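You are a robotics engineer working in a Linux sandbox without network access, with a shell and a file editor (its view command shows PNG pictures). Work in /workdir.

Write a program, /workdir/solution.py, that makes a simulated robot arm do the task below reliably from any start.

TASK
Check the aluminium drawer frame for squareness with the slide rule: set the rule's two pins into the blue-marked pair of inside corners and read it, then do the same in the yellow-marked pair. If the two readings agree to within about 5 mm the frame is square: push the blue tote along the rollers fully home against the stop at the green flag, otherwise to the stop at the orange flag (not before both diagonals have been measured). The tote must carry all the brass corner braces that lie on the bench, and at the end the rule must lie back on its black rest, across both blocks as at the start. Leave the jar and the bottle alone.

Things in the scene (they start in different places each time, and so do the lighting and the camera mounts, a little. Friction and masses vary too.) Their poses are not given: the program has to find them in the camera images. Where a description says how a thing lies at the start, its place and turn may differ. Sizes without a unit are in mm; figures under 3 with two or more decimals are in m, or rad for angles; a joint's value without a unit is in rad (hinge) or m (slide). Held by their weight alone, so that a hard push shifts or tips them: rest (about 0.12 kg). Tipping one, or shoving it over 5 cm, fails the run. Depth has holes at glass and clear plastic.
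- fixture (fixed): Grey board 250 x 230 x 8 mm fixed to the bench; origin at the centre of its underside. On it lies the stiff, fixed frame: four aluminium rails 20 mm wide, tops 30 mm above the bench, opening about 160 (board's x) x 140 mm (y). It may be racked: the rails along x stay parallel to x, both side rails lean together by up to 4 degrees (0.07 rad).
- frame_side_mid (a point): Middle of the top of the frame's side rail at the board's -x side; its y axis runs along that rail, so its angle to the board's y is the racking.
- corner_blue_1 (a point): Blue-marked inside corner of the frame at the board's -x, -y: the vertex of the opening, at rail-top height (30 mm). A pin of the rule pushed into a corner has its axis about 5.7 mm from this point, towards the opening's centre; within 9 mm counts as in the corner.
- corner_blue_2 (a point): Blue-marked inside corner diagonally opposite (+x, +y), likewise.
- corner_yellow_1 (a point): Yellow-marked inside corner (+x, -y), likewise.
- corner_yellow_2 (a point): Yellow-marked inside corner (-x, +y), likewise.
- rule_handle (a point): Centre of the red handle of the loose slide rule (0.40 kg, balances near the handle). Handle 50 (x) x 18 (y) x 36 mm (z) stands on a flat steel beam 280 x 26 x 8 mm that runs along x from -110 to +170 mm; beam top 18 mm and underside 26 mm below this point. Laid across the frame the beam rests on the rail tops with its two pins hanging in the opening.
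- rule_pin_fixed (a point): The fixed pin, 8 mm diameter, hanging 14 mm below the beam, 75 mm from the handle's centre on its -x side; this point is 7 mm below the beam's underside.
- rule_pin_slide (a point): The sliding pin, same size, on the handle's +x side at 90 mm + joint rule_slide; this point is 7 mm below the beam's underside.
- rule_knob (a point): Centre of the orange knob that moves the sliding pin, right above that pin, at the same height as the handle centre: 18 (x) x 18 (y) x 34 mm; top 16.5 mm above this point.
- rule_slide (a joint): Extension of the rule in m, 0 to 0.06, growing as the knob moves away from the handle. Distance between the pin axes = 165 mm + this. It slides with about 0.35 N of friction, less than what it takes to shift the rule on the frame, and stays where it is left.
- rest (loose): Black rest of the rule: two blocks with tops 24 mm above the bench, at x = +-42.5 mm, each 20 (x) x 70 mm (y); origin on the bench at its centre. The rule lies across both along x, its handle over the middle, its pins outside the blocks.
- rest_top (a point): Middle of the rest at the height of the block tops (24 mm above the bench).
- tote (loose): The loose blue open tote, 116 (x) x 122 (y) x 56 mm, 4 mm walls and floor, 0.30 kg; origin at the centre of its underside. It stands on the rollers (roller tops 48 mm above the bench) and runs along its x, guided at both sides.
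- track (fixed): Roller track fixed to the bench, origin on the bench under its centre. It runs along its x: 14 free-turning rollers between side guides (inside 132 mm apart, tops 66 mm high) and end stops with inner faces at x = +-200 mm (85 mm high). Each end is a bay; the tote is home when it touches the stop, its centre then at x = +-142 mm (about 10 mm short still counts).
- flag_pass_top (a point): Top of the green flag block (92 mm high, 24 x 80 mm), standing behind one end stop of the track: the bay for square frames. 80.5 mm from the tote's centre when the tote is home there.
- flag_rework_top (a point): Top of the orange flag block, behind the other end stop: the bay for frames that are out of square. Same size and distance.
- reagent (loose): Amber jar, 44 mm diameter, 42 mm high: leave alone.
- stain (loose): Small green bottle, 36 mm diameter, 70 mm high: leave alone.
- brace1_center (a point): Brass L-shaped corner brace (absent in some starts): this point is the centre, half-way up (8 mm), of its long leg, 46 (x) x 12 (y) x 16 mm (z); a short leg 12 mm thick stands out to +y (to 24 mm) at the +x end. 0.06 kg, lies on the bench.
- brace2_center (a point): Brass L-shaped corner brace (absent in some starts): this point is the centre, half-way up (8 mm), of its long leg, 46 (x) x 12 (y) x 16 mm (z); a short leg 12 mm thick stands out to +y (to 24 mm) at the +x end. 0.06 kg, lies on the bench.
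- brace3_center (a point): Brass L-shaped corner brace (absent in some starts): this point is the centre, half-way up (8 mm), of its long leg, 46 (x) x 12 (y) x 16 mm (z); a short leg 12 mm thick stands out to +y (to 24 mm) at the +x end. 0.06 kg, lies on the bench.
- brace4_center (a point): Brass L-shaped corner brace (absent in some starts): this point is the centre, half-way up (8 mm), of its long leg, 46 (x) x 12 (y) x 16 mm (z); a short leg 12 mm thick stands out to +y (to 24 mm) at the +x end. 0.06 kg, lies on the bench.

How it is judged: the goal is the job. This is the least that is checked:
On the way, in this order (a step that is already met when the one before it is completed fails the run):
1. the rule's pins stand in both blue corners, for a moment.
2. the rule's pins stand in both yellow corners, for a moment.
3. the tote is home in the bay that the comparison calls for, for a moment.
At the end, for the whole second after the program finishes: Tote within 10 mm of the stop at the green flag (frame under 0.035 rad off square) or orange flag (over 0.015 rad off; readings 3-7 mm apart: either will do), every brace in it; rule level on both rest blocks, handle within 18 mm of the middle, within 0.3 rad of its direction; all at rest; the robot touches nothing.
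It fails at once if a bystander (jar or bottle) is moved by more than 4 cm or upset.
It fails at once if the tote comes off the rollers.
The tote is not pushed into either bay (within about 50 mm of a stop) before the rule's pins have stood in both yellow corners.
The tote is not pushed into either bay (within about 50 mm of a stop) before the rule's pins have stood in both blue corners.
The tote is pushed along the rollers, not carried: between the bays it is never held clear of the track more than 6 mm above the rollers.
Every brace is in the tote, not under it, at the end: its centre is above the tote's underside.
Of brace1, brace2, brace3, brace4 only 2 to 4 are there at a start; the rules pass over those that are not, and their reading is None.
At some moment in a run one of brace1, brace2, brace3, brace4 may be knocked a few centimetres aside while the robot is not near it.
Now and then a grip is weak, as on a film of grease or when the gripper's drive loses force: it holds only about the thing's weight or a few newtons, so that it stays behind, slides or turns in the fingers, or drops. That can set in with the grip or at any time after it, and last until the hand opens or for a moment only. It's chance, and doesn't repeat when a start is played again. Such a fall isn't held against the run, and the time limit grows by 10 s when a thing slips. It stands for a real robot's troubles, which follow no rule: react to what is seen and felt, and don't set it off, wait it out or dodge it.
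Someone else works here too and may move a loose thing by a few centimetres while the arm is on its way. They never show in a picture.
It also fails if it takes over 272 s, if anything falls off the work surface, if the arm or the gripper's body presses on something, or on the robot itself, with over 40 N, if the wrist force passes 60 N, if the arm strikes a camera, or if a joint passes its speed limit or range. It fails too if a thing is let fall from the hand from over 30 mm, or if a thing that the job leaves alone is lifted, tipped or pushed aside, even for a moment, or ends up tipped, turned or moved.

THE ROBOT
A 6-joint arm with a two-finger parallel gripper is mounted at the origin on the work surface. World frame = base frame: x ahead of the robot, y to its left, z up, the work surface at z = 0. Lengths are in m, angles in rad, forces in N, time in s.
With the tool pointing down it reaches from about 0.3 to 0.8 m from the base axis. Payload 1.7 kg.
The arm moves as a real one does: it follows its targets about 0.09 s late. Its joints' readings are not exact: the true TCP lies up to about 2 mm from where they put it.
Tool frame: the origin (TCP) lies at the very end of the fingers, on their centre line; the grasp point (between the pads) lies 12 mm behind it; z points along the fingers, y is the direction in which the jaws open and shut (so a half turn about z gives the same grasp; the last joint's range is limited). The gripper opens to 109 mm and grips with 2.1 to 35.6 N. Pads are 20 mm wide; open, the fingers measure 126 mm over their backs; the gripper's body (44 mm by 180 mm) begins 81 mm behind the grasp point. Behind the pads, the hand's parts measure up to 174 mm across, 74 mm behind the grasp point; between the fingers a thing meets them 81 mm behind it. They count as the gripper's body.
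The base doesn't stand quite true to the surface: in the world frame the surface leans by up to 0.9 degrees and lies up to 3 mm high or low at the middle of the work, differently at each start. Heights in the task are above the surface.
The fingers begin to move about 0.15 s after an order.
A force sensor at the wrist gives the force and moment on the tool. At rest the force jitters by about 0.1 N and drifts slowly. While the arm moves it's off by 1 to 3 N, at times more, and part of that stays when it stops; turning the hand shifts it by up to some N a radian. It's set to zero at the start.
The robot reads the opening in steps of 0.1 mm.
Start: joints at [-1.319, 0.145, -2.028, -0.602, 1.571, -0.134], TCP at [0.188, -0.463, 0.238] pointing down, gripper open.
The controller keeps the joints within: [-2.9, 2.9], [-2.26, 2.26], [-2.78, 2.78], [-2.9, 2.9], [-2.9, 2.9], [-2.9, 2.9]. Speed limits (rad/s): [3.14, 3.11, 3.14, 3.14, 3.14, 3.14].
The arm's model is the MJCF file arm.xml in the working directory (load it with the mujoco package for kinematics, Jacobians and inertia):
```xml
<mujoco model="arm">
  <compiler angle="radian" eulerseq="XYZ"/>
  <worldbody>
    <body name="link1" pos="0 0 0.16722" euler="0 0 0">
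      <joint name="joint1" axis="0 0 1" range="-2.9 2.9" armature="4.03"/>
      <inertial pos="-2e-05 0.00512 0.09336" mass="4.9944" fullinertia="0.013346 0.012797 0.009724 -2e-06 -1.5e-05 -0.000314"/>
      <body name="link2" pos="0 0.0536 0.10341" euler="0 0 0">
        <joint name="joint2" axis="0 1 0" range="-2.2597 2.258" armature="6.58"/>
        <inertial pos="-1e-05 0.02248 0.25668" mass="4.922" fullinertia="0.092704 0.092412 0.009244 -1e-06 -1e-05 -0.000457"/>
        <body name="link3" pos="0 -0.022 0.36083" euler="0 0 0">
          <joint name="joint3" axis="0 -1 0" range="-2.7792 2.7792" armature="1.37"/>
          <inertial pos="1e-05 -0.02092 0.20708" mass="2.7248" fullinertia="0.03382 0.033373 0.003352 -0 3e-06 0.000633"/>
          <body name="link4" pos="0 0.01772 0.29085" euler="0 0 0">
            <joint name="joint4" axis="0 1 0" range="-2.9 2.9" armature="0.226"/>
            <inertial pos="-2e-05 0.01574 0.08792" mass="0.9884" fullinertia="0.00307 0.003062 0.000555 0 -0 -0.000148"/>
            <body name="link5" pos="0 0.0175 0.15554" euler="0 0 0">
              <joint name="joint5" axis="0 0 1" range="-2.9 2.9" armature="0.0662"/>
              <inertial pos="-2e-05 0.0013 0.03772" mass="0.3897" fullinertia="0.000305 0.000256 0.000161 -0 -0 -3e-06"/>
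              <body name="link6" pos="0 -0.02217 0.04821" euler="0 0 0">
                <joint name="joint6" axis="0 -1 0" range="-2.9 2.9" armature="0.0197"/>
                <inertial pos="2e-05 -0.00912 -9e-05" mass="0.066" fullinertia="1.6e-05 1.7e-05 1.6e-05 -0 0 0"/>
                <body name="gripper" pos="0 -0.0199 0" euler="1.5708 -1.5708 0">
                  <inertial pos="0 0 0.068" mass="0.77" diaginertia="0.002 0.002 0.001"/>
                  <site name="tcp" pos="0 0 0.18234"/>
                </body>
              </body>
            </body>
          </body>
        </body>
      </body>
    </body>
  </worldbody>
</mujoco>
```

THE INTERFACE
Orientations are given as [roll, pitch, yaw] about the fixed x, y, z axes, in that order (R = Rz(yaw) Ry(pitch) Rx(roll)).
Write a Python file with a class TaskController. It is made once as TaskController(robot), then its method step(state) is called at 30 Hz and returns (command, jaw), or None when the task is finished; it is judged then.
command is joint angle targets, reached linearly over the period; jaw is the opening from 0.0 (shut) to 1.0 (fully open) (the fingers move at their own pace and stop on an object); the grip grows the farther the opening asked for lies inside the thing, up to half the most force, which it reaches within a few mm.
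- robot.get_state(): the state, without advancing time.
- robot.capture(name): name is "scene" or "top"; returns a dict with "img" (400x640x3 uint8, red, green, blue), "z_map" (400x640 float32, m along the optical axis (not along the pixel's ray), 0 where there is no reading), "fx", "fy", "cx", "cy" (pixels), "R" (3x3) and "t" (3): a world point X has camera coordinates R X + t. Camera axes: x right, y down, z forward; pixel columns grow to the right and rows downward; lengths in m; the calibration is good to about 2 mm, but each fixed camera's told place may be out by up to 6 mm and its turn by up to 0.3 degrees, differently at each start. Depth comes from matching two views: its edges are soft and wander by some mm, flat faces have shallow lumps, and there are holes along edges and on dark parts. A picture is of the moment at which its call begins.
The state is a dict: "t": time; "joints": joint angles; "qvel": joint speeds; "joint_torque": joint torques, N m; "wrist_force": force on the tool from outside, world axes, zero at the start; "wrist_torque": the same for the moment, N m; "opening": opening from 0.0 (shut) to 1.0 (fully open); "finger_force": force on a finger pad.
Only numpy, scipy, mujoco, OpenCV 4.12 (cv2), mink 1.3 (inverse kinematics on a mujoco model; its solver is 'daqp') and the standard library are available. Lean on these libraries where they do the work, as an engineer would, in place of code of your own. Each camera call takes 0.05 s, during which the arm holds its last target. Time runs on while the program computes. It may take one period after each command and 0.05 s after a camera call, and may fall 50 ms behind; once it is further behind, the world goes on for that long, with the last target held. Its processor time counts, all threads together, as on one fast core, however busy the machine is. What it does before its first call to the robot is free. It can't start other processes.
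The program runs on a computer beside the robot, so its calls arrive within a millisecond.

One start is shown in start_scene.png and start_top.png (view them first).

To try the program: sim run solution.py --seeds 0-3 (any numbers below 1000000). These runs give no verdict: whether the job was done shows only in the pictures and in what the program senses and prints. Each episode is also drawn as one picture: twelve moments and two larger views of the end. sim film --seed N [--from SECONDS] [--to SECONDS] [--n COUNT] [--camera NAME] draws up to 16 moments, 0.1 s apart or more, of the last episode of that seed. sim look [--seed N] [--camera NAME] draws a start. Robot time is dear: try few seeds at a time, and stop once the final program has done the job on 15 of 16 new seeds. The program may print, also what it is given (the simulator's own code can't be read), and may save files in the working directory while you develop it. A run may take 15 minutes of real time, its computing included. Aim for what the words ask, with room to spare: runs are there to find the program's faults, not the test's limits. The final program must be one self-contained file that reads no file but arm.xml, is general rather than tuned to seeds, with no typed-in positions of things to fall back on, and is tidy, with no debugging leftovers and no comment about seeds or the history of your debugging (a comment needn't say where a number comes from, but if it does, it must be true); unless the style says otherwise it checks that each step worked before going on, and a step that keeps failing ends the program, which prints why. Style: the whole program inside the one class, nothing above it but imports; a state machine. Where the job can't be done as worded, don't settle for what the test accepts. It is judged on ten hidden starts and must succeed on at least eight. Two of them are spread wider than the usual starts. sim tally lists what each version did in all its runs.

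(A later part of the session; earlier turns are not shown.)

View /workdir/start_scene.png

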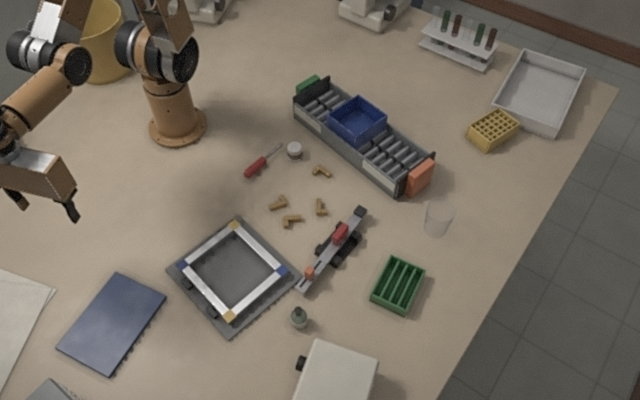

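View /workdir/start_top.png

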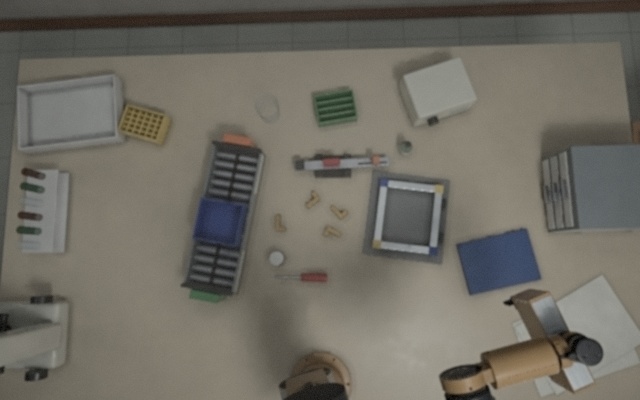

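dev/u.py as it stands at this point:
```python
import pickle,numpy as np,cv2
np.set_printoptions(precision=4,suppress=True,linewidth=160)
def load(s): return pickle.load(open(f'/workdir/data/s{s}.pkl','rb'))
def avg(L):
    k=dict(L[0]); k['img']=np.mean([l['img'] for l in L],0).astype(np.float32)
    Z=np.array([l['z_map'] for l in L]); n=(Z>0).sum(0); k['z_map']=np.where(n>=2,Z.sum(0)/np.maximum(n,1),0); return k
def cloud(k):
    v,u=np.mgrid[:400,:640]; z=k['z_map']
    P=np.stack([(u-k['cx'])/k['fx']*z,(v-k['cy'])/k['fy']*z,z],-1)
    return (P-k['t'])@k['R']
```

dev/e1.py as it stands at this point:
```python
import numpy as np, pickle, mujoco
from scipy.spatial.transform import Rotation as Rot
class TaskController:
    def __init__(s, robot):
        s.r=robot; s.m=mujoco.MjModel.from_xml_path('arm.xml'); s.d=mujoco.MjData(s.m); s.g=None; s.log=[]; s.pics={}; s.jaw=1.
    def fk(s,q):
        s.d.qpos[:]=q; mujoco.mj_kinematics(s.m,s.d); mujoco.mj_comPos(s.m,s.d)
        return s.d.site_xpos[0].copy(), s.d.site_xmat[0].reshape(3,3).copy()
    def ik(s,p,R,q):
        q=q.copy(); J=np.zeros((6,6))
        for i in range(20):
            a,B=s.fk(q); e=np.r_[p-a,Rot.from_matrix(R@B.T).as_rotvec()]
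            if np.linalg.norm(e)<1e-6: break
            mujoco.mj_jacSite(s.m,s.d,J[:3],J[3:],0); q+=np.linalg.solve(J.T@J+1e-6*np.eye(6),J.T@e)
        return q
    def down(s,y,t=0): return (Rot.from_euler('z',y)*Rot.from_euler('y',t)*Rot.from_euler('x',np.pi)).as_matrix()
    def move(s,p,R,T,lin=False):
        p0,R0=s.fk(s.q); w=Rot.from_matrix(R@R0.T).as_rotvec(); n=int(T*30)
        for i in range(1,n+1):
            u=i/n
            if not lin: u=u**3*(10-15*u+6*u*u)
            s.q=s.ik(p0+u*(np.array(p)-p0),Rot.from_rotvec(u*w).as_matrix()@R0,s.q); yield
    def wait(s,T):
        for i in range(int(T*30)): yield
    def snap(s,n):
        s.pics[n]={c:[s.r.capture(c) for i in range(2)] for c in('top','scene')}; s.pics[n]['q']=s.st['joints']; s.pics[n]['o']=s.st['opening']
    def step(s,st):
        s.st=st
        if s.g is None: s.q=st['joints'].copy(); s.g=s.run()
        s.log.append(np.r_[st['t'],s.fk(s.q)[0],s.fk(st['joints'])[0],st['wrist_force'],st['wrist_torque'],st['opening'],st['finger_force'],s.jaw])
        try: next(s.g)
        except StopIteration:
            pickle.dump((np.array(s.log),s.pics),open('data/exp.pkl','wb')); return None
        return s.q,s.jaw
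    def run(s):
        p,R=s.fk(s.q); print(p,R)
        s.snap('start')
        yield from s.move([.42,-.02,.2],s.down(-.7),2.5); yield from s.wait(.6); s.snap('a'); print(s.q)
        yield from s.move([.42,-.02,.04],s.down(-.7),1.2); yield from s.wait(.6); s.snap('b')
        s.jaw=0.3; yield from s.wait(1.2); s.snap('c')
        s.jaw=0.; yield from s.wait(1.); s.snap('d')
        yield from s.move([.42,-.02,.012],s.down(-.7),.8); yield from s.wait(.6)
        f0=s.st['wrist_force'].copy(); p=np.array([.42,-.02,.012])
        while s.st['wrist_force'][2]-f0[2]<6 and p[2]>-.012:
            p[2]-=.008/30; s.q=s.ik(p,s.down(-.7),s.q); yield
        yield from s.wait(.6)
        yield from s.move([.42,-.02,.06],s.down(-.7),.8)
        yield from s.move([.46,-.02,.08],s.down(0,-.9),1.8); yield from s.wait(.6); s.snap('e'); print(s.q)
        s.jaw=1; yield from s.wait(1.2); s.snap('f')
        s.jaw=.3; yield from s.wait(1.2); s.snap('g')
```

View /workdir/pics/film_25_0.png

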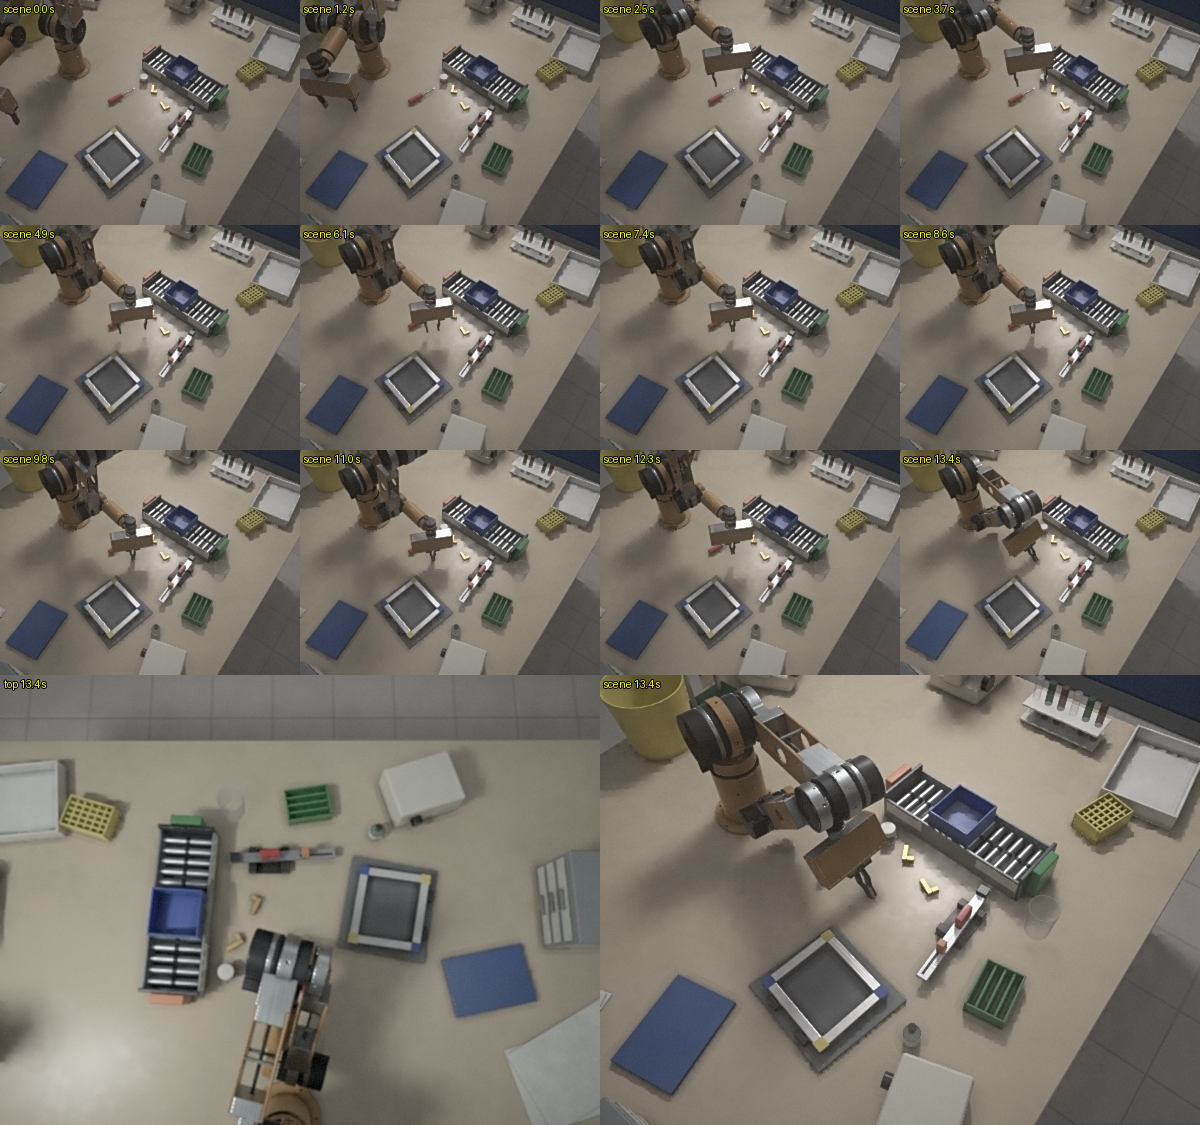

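```bash
cd /workdir; sed -i 's/s.move(\[.46,-.02,.08\],s.down(0,-.9),1.8)/s.move([.46,-.04,.08],s.down(-np.pi\/2,-.7),1.8)/' dev/e1.py
sim run dev/e1.py --seeds 0
python - <<'E'
import sys; sys.path.insert(0,'dev')
from u import *
L,P=pickle.load(open('data/exp.pkl','rb'))
rows=[]
for c,(x0,y0) in(('top',(220,150)),('scene',(200,90))):
    r=[cv2.resize(avg(P[n][c])['img'].astype(np.uint8)[y0:y0+150,x0:x0+150,::-1],None,fx=3,fy=3,interpolation=cv2.INTER_CUBIC) for n in 'bdef']
    rows.append(np.hstack(r))
cv2.imwrite('pics/a.png',np.vstack(rows))
np.set_printoptions(precision=2,threshold=100000)
for l in L[::5]: print('%.2f'%l[0],l[1:4]*1e3,(l[4:7]-l[1:4])*1e3,l[7:10],l[10:13],l[13:])
E
```

View /workdir/pics/a.png

```text
seed 0: ran (18.83 s)
  peaks (forces smoothed over 0.04 s; joint_speed as a share of its limit): {'wrist_N': 43.0, 'joint_speed': 0.42}
  printed:
    [ 0.18805109 -0.46282817  0.23769916] [[ 3.76333150e-01 -9.26484290e-01 -4.68674335e-04]
     [-9.26482472e-01 -3.76333350e-01  1.85464148e-03]
     [-1.89467398e-03 -2.63744515e-04 -9.99998170e-01]]
    [-0.20717453  0.01953402 -2.34309366 -0.79182962  1.57079309  0.49282179]
    [ 0.08139994  0.66908341 -2.3349095  -1.36481207  0.87358239  1.67705674]
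seed 0 drawn, picture: /workdir/pics/film_26_0.png
1 run
0.00 [ 188.05 -462.83  237.7 ] [0. 0. 0.] [0. 0. 0.] [-0. -0.  0.] [1. 0. 1.]
0.37 [ 188.67 -461.64  237.6 ] [-0.6  -1.26  0.18] [-0.07 -0.16 -0.06] [-0.01  0.01  0.01] [1. 0. 1.]
0.53 [ 192.51 -454.32  236.97] [-2.99 -6.35  0.52] [-0.39 -0.05 -0.69] [-0.03  0.02 -0.01] [1. 0. 1.]
0.70 [ 201.49 -437.18  235.52] [-5.37 -9.88  0.32] [-1.18 -0.31 -0.07] [-0.02  0.03 -0.01] [1. 0. 1.]
0.87 [ 216.32 -408.86  233.1 ] [ -7.79 -14.72   1.21] [-0.89 -0.83 -0.64] [-0.02  0.04 -0.  ] [1. 0. 1.]
1.03 [ 236.73 -369.89  229.79] [-10.43 -19.71   1.76] [-0.59  0.59  0.84] [-0.01  0.05 -0.  ] [1. 0. 1.]
1.20 [ 261.68 -322.26  225.73] [-12.53 -23.61   2.27] [-0.02  1.02 -0.59] [-0.03  0.02  0.01] [1. 0. 1.]
1.37 [ 289.57 -269.01  221.2 ] [-13.76 -25.99   2.79] [-1.61  2.18 -1.09] [0.02 0.07 0.  ] [1. 0. 1.]
1.53 [ 318.48 -213.82  216.5 ] [-13.97 -26.54   3.19] [-2.79  1.04 -0.77] [0.01 0.1  0.  ] [1. 0. 1.]
1.70 [ 346.37 -160.57  211.97] [-13.19 -25.06   3.46] [-2.17  0.36 -0.58] [ 0.02  0.09 -0.  ] [1. 0. 1.]
1.87 [ 371.32 -112.94  207.91] [-11.54 -21.69   4.99] [-1.65  0.01  0.21] [0.03 0.08 0.01] [1. 0. 1.]
2.03 [391.73 -73.97 204.59] [-11.81 -15.88   1.57] [-1.7   0.83  0.  ] [0.03 0.09 0.01] [1. 0. 1.]
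2.20 [406.57 -45.65 202.18] [ -9.02 -10.7    1.11] [-4.17  0.04  0.01] [0.03 0.11 0.01] [1. 0. 1.]
2.37 [415.54 -28.51 200.72] [-6.34 -5.44  0.5 ] [-3.81  0.26 -0.72] [0.03 0.11 0.02] [1. 0. 1.]
2.53 [419.38 -21.18 200.1 ] [-2.62 -1.81  0.44] [-4.32 -0.05  0.15] [0.01 0.14 0.04] [1. 0. 1.]
2.70 [420. -20. 200.] [-0.7  -0.06  0.01] [-3.33  0.15 -0.44] [-0.01  0.11  0.02] [1. 0. 1.]
2.87 [420. -20. 200.] [-0.28 -0.11  0.14] [-3.54 -0.27 -0.17] [0.   0.12 0.02] [1. 0. 1.]
3.03 [420. -20. 200.] [-0.11 -0.15  0.11] [-3.28 -0.26 -0.32] [-0.01  0.13  0.02] [1. 0. 1.]
3.20 [420. -20. 200.] [-0.06 -0.18  0.02] [-3.31 -0.24 -0.26] [0.01 0.13 0.02] [1. 0. 1.]
3.57 [420.   -20.   199.75] [-0.01  0.    0.24] [-3.35 -0.21 -0.21] [-0.01  0.11  0.02] [1. 0. 1.]
3.73 [420.  -20.  191.4] [ 2.72 -0.46  8.66] [-3.23 -0.07  0.38] [-0.01  0.1   0.04] [1. 0. 1.]
3.90 [420.   -20.   166.42] [ 3.63 -0.68 18.08] [-3.21 -0.5  -0.49] [0.01 0.13 0.03] [1. 0. 1.]
4.07 [420.   -20.   128.32] [ 3.82 -0.69 23.33] [-3.34 -0.66  1.51] [0.   0.11 0.03] [1. 0. 1.]
4.23 [420.   -20.    87.75] [ 3.31 -0.59 21.61] [-3.49 -1.24  0.38] [-0.02  0.11  0.02] [1. 0. 1.]
4.40 [420.   -20.    56.56] [ 2.04 -0.34 13.39] [-4.24  0.34 -0.51] [-0.    0.12  0.03] [1. 0. 1.]
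4.57 [420.   -20.    41.85] [ 1.05 -0.13  3.42] [-2.98  0.14 -1.12] [-0.    0.13  0.03] [1. 0. 1.]
4.73 [420. -20.  40.] [ 0.95 -0.09 -0.85] [-3.39 -0.17 -0.14] [-0.01  0.12  0.01] [1. 0. 1.]
4.90 [420. -20.  40.] [ 0.18  0.06 -0.9 ] [-3.41 -0.06 -0.25] [-0.01  0.13  0.02] [1. 0. 1.]
5.07 [420. -20.  40.] [ 0.15  0.07 -0.29] [-3.45 -0.24 -0.36] [-0.02  0.13  0.02] [1. 0. 1.]
5.23 [420. -20.  40.] [ 0.13  0.07 -0.02] [-3.52 -0.27  0.01] [-0.    0.13  0.02] [1. 0. 1.]
5.60 [420. -20.  40.] [0.03 0.1  0.01] [-3.63 -0.35 -0.19] [-0.02  0.12  0.01] [1.  0.  0.3]
5.77 [420. -20.  40.] [ 0.    0.09 -0.  ] [-3.53 -0.19 -0.22] [-0.01  0.11  0.02] [0.89 0.   0.3 ]
5.93 [420. -20.  40.] [0.04 0.09 0.02] [-3.5  -0.03 -0.19] [-0.    0.12  0.03] [0.65 0.   0.3 ]
6.10 [420. -20.  40.] [0.03 0.1  0.01] [-3.53 -0.05 -0.03] [-0.    0.14  0.  ] [0.41 0.   0.3 ]
6.27 [420. -20.  40.] [0.05 0.09 0.04] [-3.53 -0.31 -0.13] [0.   0.11 0.01] [0.3 0.  0.3]
6.43 [420. -20.  40.] [0.  0.1 0. ] [-3.58 -0.2  -0.08] [-0.01  0.13  0.02] [0.3 0.  0.3]
6.60 [420. -20.  40.] [0.01 0.09 0.01] [-3.52 -0.22 -0.06] [0.   0.1  0.04] [0.3 0.  0.3]
6.97 [420. -20.  40.] [0.04 0.1  0.03] [-3.68 -0.2  -0.13] [-0.01  0.12  0.01] [0.3 0.  0. ]
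7.13 [420. -20.  40.] [0.02 0.09 0.02] [-3.64 -0.14 -0.18] [-0.01  0.11  0.02] [0.23 0.   0.  ]
7.30 [420. -20.  40.] [0.01 0.08 0.01] [-3.52 -0.1  -0.12] [-0.02  0.13 -0.  ] [0.03 0.   0.  ]
7.47 [420. -20.  40.] [0.03 0.11 0.02] [-3.52 -0.28 -0.11] [0.01 0.12 0.01] [0. 0. 0.]
7.63 [420. -20.  40.] [0.02 0.11 0.01] [-3.49 -0.19 -0.04] [0.01 0.14 0.02] [0. 0. 0.]
7.80 [420. -20.  40.] [0.02 0.09 0.01] [-3.39 -0.06 -0.14] [0.01 0.1  0.01] [0. 0. 0.]
8.17 [420.   -20.    39.86] [0.04 0.09 0.16] [-3.5  -0.11 -0.12] [-0.01  0.12  0.01] [0. 0. 0.]
8.33 [420.   -20.    35.74] [ 1.38 -0.18  5.2 ] [-3.32 -0.81  0.79] [-0.01  0.1   0.  ] [0. 0. 0.]
8.50 [420. -20.  26.] [ 0.59 -0.04  6.98] [-3.26  0.15  0.12] [-0.    0.13 -0.  ] [0. 0. 0.]
8.67 [420.   -20.    16.26] [-2.42  0.6   3.05] [-3.68 -0.55 -0.86] [0.   0.15 0.02] [0. 0. 0.]
8.83 [420.   -20.    12.14] [-1.7   0.46 -0.31] [-3.55  0.07 -0.56] [-0.    0.13  0.01] [0. 0. 0.]
9.00 [420. -20.  12.] [-0.68  0.23 -0.66] [-3.57 -0.32  0.22] [0.01 0.11 0.03] [0. 0. 0.]
9.17 [420. -20.  12.] [-0.43  0.2  -0.54] [-3.61 -0.27  0.02] [0.   0.13 0.02] [0. 0. 0.]
9.33 [420. -20.  12.] [-0.37  0.18 -0.54] [-3.57 -0.19  0.07] [0.   0.14 0.01] [0. 0. 0.]
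9.50 [420. -20.  12.] [-0.3   0.16 -0.52] [-3.7  -0.26 -0.03] [-0.    0.15  0.02] [0. 0. 0.]
9.67 [420.   -20.    10.67] [0.45 0.01 1.39] [-3.6  -0.67  0.37] [-0.01  0.14  0.01] [0. 0. 0.]
9.83 [420.   -20.     9.33] [ 0.95 -0.09  2.15] [-3.3  -0.22  0.24] [0.01 0.11 0.01] [0. 0. 0.]
10.00 [420. -20.   8.] [0.3  0.01 1.09] [-3.54 -0.17 -0.1 ] [-0.01  0.12 -0.  ] [0. 0. 0.]
10.17 [420.   -20.     6.67] [0.07 0.08 0.74] [-3.5   0.3   0.06] [-0.01  0.11  0.02] [0. 0. 0.]
10.33 [420.   -20.     5.33] [0.03 0.09 0.65] [-3.17 -0.21 -0.11] [-0.    0.12  0.03] [0. 0. 0.]
10.50 [420. -20.   4.] [0.02 0.1  0.62] [-3.31  0.04  0.2 ] [-0.    0.12  0.01] [0. 0. 0.]
10.67 [420.   -20.     2.67] [0.02 0.08 0.61] [-3.06 -0.24  0.36] [-0.01  0.1   0.02] [0. 0. 0.]
10.83 [420.   -20.     2.13] [0.11 0.06 0.77] [-30.61   4.58  33.42] [1.05 5.62 0.05] [ 0.   16.58  0.  ]
11.00 [420.   -20.     2.13] [0.1  0.09 0.76] [-30.43   4.66  33.14] [1.08 5.62 0.07] [ 0.   16.49  0.  ]
11.17 [420.   -20.     2.13] [0.12 0.07 0.76] [-30.66   4.62  33.28] [1.06 5.62 0.07] [ 0.   16.49  0.  ]
11.33 [420.   -20.     2.13] [0.1  0.08 0.76] [-30.58   4.62  33.24] [1.06 5.63 0.08] [ 0.   16.49  0.  ]
11.50 [420.   -20.     5.87] [ 0.1   0.07 -2.93] [-21.88   3.12  19.16] [0.73 3.82 0.09] [0.   9.82 0.  ]
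11.67 [420.   -20.    22.19] [  1.38  -0.19 -11.53] [-3.36 -0.71 -0.27] [0.   0.1  0.02] [0. 0. 0.]
11.83 [420.   -20.    44.07] [  2.72  -0.48 -11.26] [-4.01 -0.67 -0.33] [0.   0.13 0.01] [0. 0. 0.]
12.00 [420.   -20.    57.95] [ 4.13 -0.76 -3.61] [-3.11 -0.75 -0.3 ] [-0.01  0.14  0.01] [0. 0. 0.]
12.17 [420. -20.  60.] [ 3.35 -0.59  1.48] [-3.27 -0.15 -0.13] [-0.    0.11  0.02] [0. 0. 0.]
12.33 [420.46 -20.23  60.23] [ 0.65 -0.23  0.01] [-3.35  0.44  0.38] [0.   0.11 0.02] [0. 0. 0.]
12.50 [422.43 -21.22  61.22] [-1.21 -1.07 -0.13] [-2.96  0.47 -0.11] [-0.    0.1   0.02] [0. 0. 0.]
12.67 [426.33 -23.16  63.16] [-2.23 -0.58 -0.73] [-3.38 -0.41 -0.92] [0.04 0.14 0.02] [0. 0. 0.]
12.83 [431.94 -25.97  65.97] [-3.47 -0.26 -1.53] [-2.63 -0.08 -0.48] [0.08 0.12 0.01] [0. 0. 0.]
13.00 [438.61 -29.31  69.31] [-7.21  0.33 -3.61] [-1.05 -0.9  -1.61] [ 0.18  0.1  -0.01] [0. 0. 0.]
13.17 [445.47 -32.74  72.74] [-5.36  0.34 -1.8 ] [-0.48 -0.72 -1.49] [ 0.24  0.08 -0.01] [0. 0. 0.]
13.33 [451.6 -35.8  75.8] [-4.94  0.4  -1.86] [ 0.91 -1.13 -2.91] [ 0.31  0.04 -0.01] [0. 0. 0.]
13.50 [456.24 -38.12  78.12] [-5.13  0.14 -4.05] [ 1.26 -1.33 -3.71] [0.38 0.01 0.02] [0. 0. 0.]
13.67 [458.97 -39.49  79.49] [-3.99 -0.31 -3.56] [ 2.28 -2.19 -3.64] [ 0.41 -0.01  0.03] [0. 0. 0.]
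13.83 [459.94 -39.97  79.97] [-2.96 -0.77 -2.9 ] [ 1.81 -2.87 -3.77] [ 0.42 -0.03  0.04] [0. 0. 0.]
14.00 [460. -40.  80.] [-1.38 -0.6  -1.44] [ 2.14 -2.24 -3.24] [ 0.42 -0.02  0.03] [0. 0. 0.]
14.17 [460. -40.  80.] [-0.63 -0.31 -0.58] [ 2.18 -2.31 -3.44] [ 0.42 -0.02  0.03] [0. 0. 0.]
14.33 [460. -40.  80.] [-0.26 -0.13 -0.21] [ 2.19 -2.56 -3.58] [ 0.41 -0.02  0.02] [0. 0. 0.]
14.50 [460. -40.  80.] [-0.11 -0.03 -0.08] [ 2.23 -2.54 -3.57] [ 0.4  -0.03  0.03] [0. 0. 0.]
14.87 [460. -40.  80.] [-0.03 -0.02 -0.04] [ 2.13 -2.61 -3.74] [ 0.41 -0.03  0.02] [0. 0. 1.]
15.03 [460. -40.  80.] [-0.    0.01 -0.01] [ 2.26 -2.78 -3.66] [ 0.43 -0.02  0.03] [0.16 0.   1.  ]
15.20 [460. -40.  80.] [-0.01 -0.   -0.02] [ 2.11 -2.82 -3.69] [ 0.4  -0.02  0.01] [0.4 0.  1. ]
15.37 [460. -40.  80.] [-0.    0.02 -0.01] [ 2.14 -2.62 -3.77] [ 0.42 -0.03  0.02] [0.64 0.   1.  ]
15.53 [460. -40.  80.] [ 0.02 -0.    0.02] [ 2.2  -2.74 -3.7 ] [ 0.41 -0.02  0.02] [0.88 0.   1.  ]
15.70 [460. -40.  80.] [-0.02 -0.02 -0.01] [ 2.11 -2.74 -3.62] [ 0.42 -0.02  0.03] [1. 0. 1.]
15.87 [460. -40.  80.] [-0.02  0.03 -0.03] [ 2.17 -2.66 -3.65] [ 0.4  -0.01  0.02] [1. 0. 1.]
16.23 [460. -40.  80.] [0.01 0.01 0.01] [ 2.25 -2.65 -3.69] [ 0.42 -0.03  0.04] [1.  0.  0.3]
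16.40 [460. -40.  80.] [ 0.   -0.01 -0.  ] [ 2.11 -2.78 -3.72] [ 0.43 -0.01  0.01] [0.89 0.   0.3 ]
16.57 [460. -40.  80.] [0.02 0.   0.01] [ 2.28 -2.62 -3.63] [ 0.41 -0.02  0.03] [0.65 0.   0.3 ]
16.73 [460. -40.  80.] [-0.    0.02 -0.01] [ 2.21 -2.64 -3.56] [ 0.42 -0.01  0.05] [0.41 0.   0.3 ]
16.90 [460. -40.  80.] [-0.01  0.01  0.  ] [ 2.29 -2.64 -3.63] [ 0.42 -0.01  0.03] [0.3 0.  0.3]
17.07 [460. -40.  80.] [-0.    0.01  0.  ] [ 2.23 -2.8  -3.73] [ 0.42 -0.03  0.03] [0.3 0.  0.3]
17.23 [460. -40.  80.] [ 0.02  0.02 -0.  ] [ 2.16 -2.86 -3.52] [0.41 0.   0.03] [0.3 0.  0.3]
```

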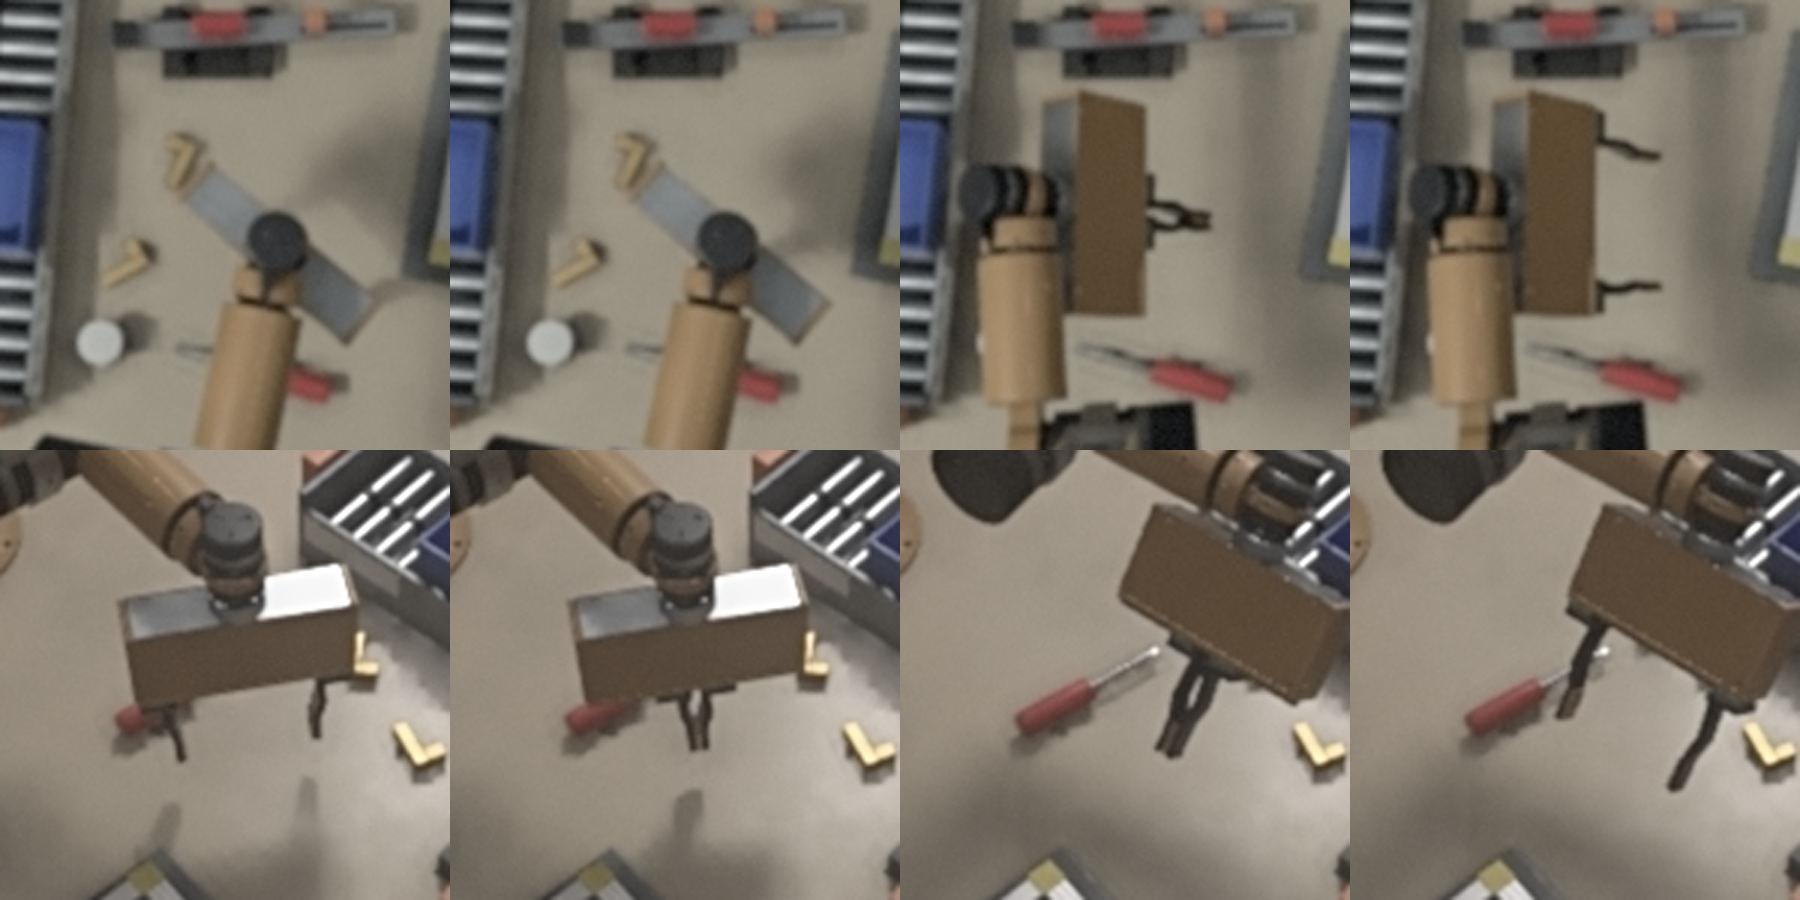

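```bash
cd /workdir; cat >> dev/u.py <<'E'
def plane(k):
    P=cloud(k); m=(k['z_map']>0)&(abs(P[...,2])<.025)&(P[...,0]>.2)&(P[...,0]<.85)&(abs(P[...,1])<.55)
    Q=P[m]; A=np.c_[Q[:,0]-.5,Q[:,1],np.ones(len(Q))]; w=np.ones(len(Q),bool)
    for t in(.008,.005,.004,.004):
        c=np.linalg.lstsq(A[w],Q[w,2],rcond=None)[0]; w=abs(A@c-Q[:,2])<t
    return c,np.median(k['img'][m][w],0),np.std((A@c-Q[:,2])[w])
def ortho(k,img,z,c,x0=.25,x1=.78,y0=-.42,y1=.42,res=.001):
    X,Y=np.meshgrid(np.arange(x1,x0,-res),np.arange(y1,y0,-res),indexing='ij')
    P=np.stack([X,Y,z+c[0]*(X-.5)+c[1]*Y+c[2]],-1)@k['R'].T+k['t']
    return cv2.remap(img,(P[...,0]/P[...,2]*k['fx']+k['cx']).astype('f'),(P[...,1]/P[...,2]*k['fy']+k['cy']).astype('f'),cv2.INTER_CUBIC)
E
python - <<'E'
import sys; sys.path.insert(0,'dev')
from u import *
rows=[]
for s in range(24):
    d=load(s); r=[];o=[]
    for c in('top','scene'):
        k=avg(d[c]); pl,w,sd=plane(k); o+=[pl*1000,w.round(),round(sd*1e3,1)]
        I=(k['img']+4)/(w+4); L=np.log(I)
        yb=(L[...,0]+L[...,1])/2-L[...,2]; rg=L[...,0]-L[...,1]
        for im in (np.clip(I*150,0,255)[...,::-1],np.clip(np.dstack([128-yb*200,128+0*yb,128+rg*200]),0,255)):
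            r.append(ortho(k,im.astype(np.uint8),.016,pl,.36,.74,-.34,.2,.00115))
    print(s,*o)
    if s in(0,4,6,9,15,19): rows.append(np.hstack(r))
cv2.imwrite('pics/a.png',np.vstack(rows))
E
```

View /workdir/pics/a.png

```text
0 [-0.7507  9.8325  5.1202] [143. 137. 123.] 1.7 [-4.2571 12.5426 14.8717] [136. 127. 114.] 1.8
1 [-14.3535   3.5155  -2.796 ] [143. 138. 123.] 1.8 [-12.1574   1.8587   5.0248] [147. 136. 121.] 1.8
2 [5.8045 9.9786 6.7978] [131. 126. 113.] 1.8 [ 1.6101 16.0196 -1.5038] [135. 123. 109.] 1.9
3 [14.8688  0.9655 -5.5988] [136. 131. 117.] 1.8 [14.8674  2.7303 -1.5185] [146. 134. 118.] 1.8
4 [-11.5305  -3.2973   0.4274] [132. 126. 112.] 1.8 [-12.3583  -1.277    5.5999] [128. 117. 104.] 1.8
5 [-0.3595 13.1848 -0.9617] [130. 126. 112.] 1.8 [-2.4895 11.9252 -1.9618] [134. 123. 110.] 1.8
6 [-10.284   -1.6673   8.1432] [130. 126. 112.] 1.7 [-9.3492  3.1192  2.6148] [130. 119. 106.] 1.8
7 [ 9.582  11.1599  1.649 ] [136. 130. 118.] 1.8 [ 3.4676 13.6632  3.6063] [136. 124. 110.] 1.8
8 [-6.2118 -0.7282  0.4333] [128. 123. 110.] 1.7 [-2.9315 -5.3836 -6.2532] [150. 140. 124.] 1.9
9 [-9.8569 -6.0827 -0.7267] [137. 131. 116.] 1.8 [-8.7361 -0.7472  4.0774] [158. 146. 132.] 1.8
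10 [-10.8101   9.0645   6.9824] [132. 127. 114.] 1.8 [-7.0559  7.4356  7.4023] [141. 132. 118.] 1.8
11 [ 2.147  -6.3494 -4.4216] [140. 135. 120.] 1.8 [ 1.6879 -5.5569 -7.3329] [149. 136. 122.] 1.9
12 [11.887  -4.4869  0.6448] [132. 127. 114.] 1.8 [12.8707 -9.5529 -3.7043] [144. 133. 118.] 1.9
13 [-6.2909  3.5953 -0.1867] [127. 122. 110.] 1.8 [-7.8001  3.6394  6.8021] [134. 125. 112.] 1.9
14 [ 7.0586 -7.2233  2.5965] [130. 124. 112.] 1.8 [ 7.7776 -1.3109  0.3742] [146. 134. 118.] 1.8
15 [-0.7196 13.4532 -6.627 ] [136. 130. 116.] 1.8 [ 3.8886 15.3266 -3.7583] [146. 135. 120.] 1.8
16 [ -2.5206 -10.1946   6.6032] [132. 128. 115.] 1.8 [-3.7465 -2.8984 -3.6231] [153. 141. 124.] 1.8
17 [ 0.5457 13.6119 -2.9011] [130. 126. 113.] 1.8 [ 4.5605 12.0575  3.6613] [136. 127. 112.] 1.8
18 [12.3361  5.3633 -3.9424] [131. 127. 114.] 1.7 [14.2336  4.5253 -3.073 ] [124. 114. 100.] 1.8
19 [  9.0096   9.1952 -13.7155] [127. 122. 110.] 1.8 [ 4.8679  8.0071 -0.1681] [146. 135. 120.] 1.9
20 [  5.7049 -14.0432  -0.1291] [130. 124. 112.] 1.8 [ 10.2711 -10.3951  -1.0035] [158. 146. 129.] 1.8
21 [-10.7838  -2.6429   6.9074] [129. 124. 112.] 1.7 [-10.9655  -3.1706   9.7741] [139. 127. 112.] 1.8
22 [-5.6385 -3.157   1.1008] [139. 132. 120.] 1.7 [-9.2267 -2.6422 -2.1963] [140. 129. 115.] 1.9
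23 [ 5.8162 -8.447   3.5732] [133. 128. 115.] 1.8 [ 3.4377 -5.8708  0.2436] [138. 126. 112.] 1.8
```

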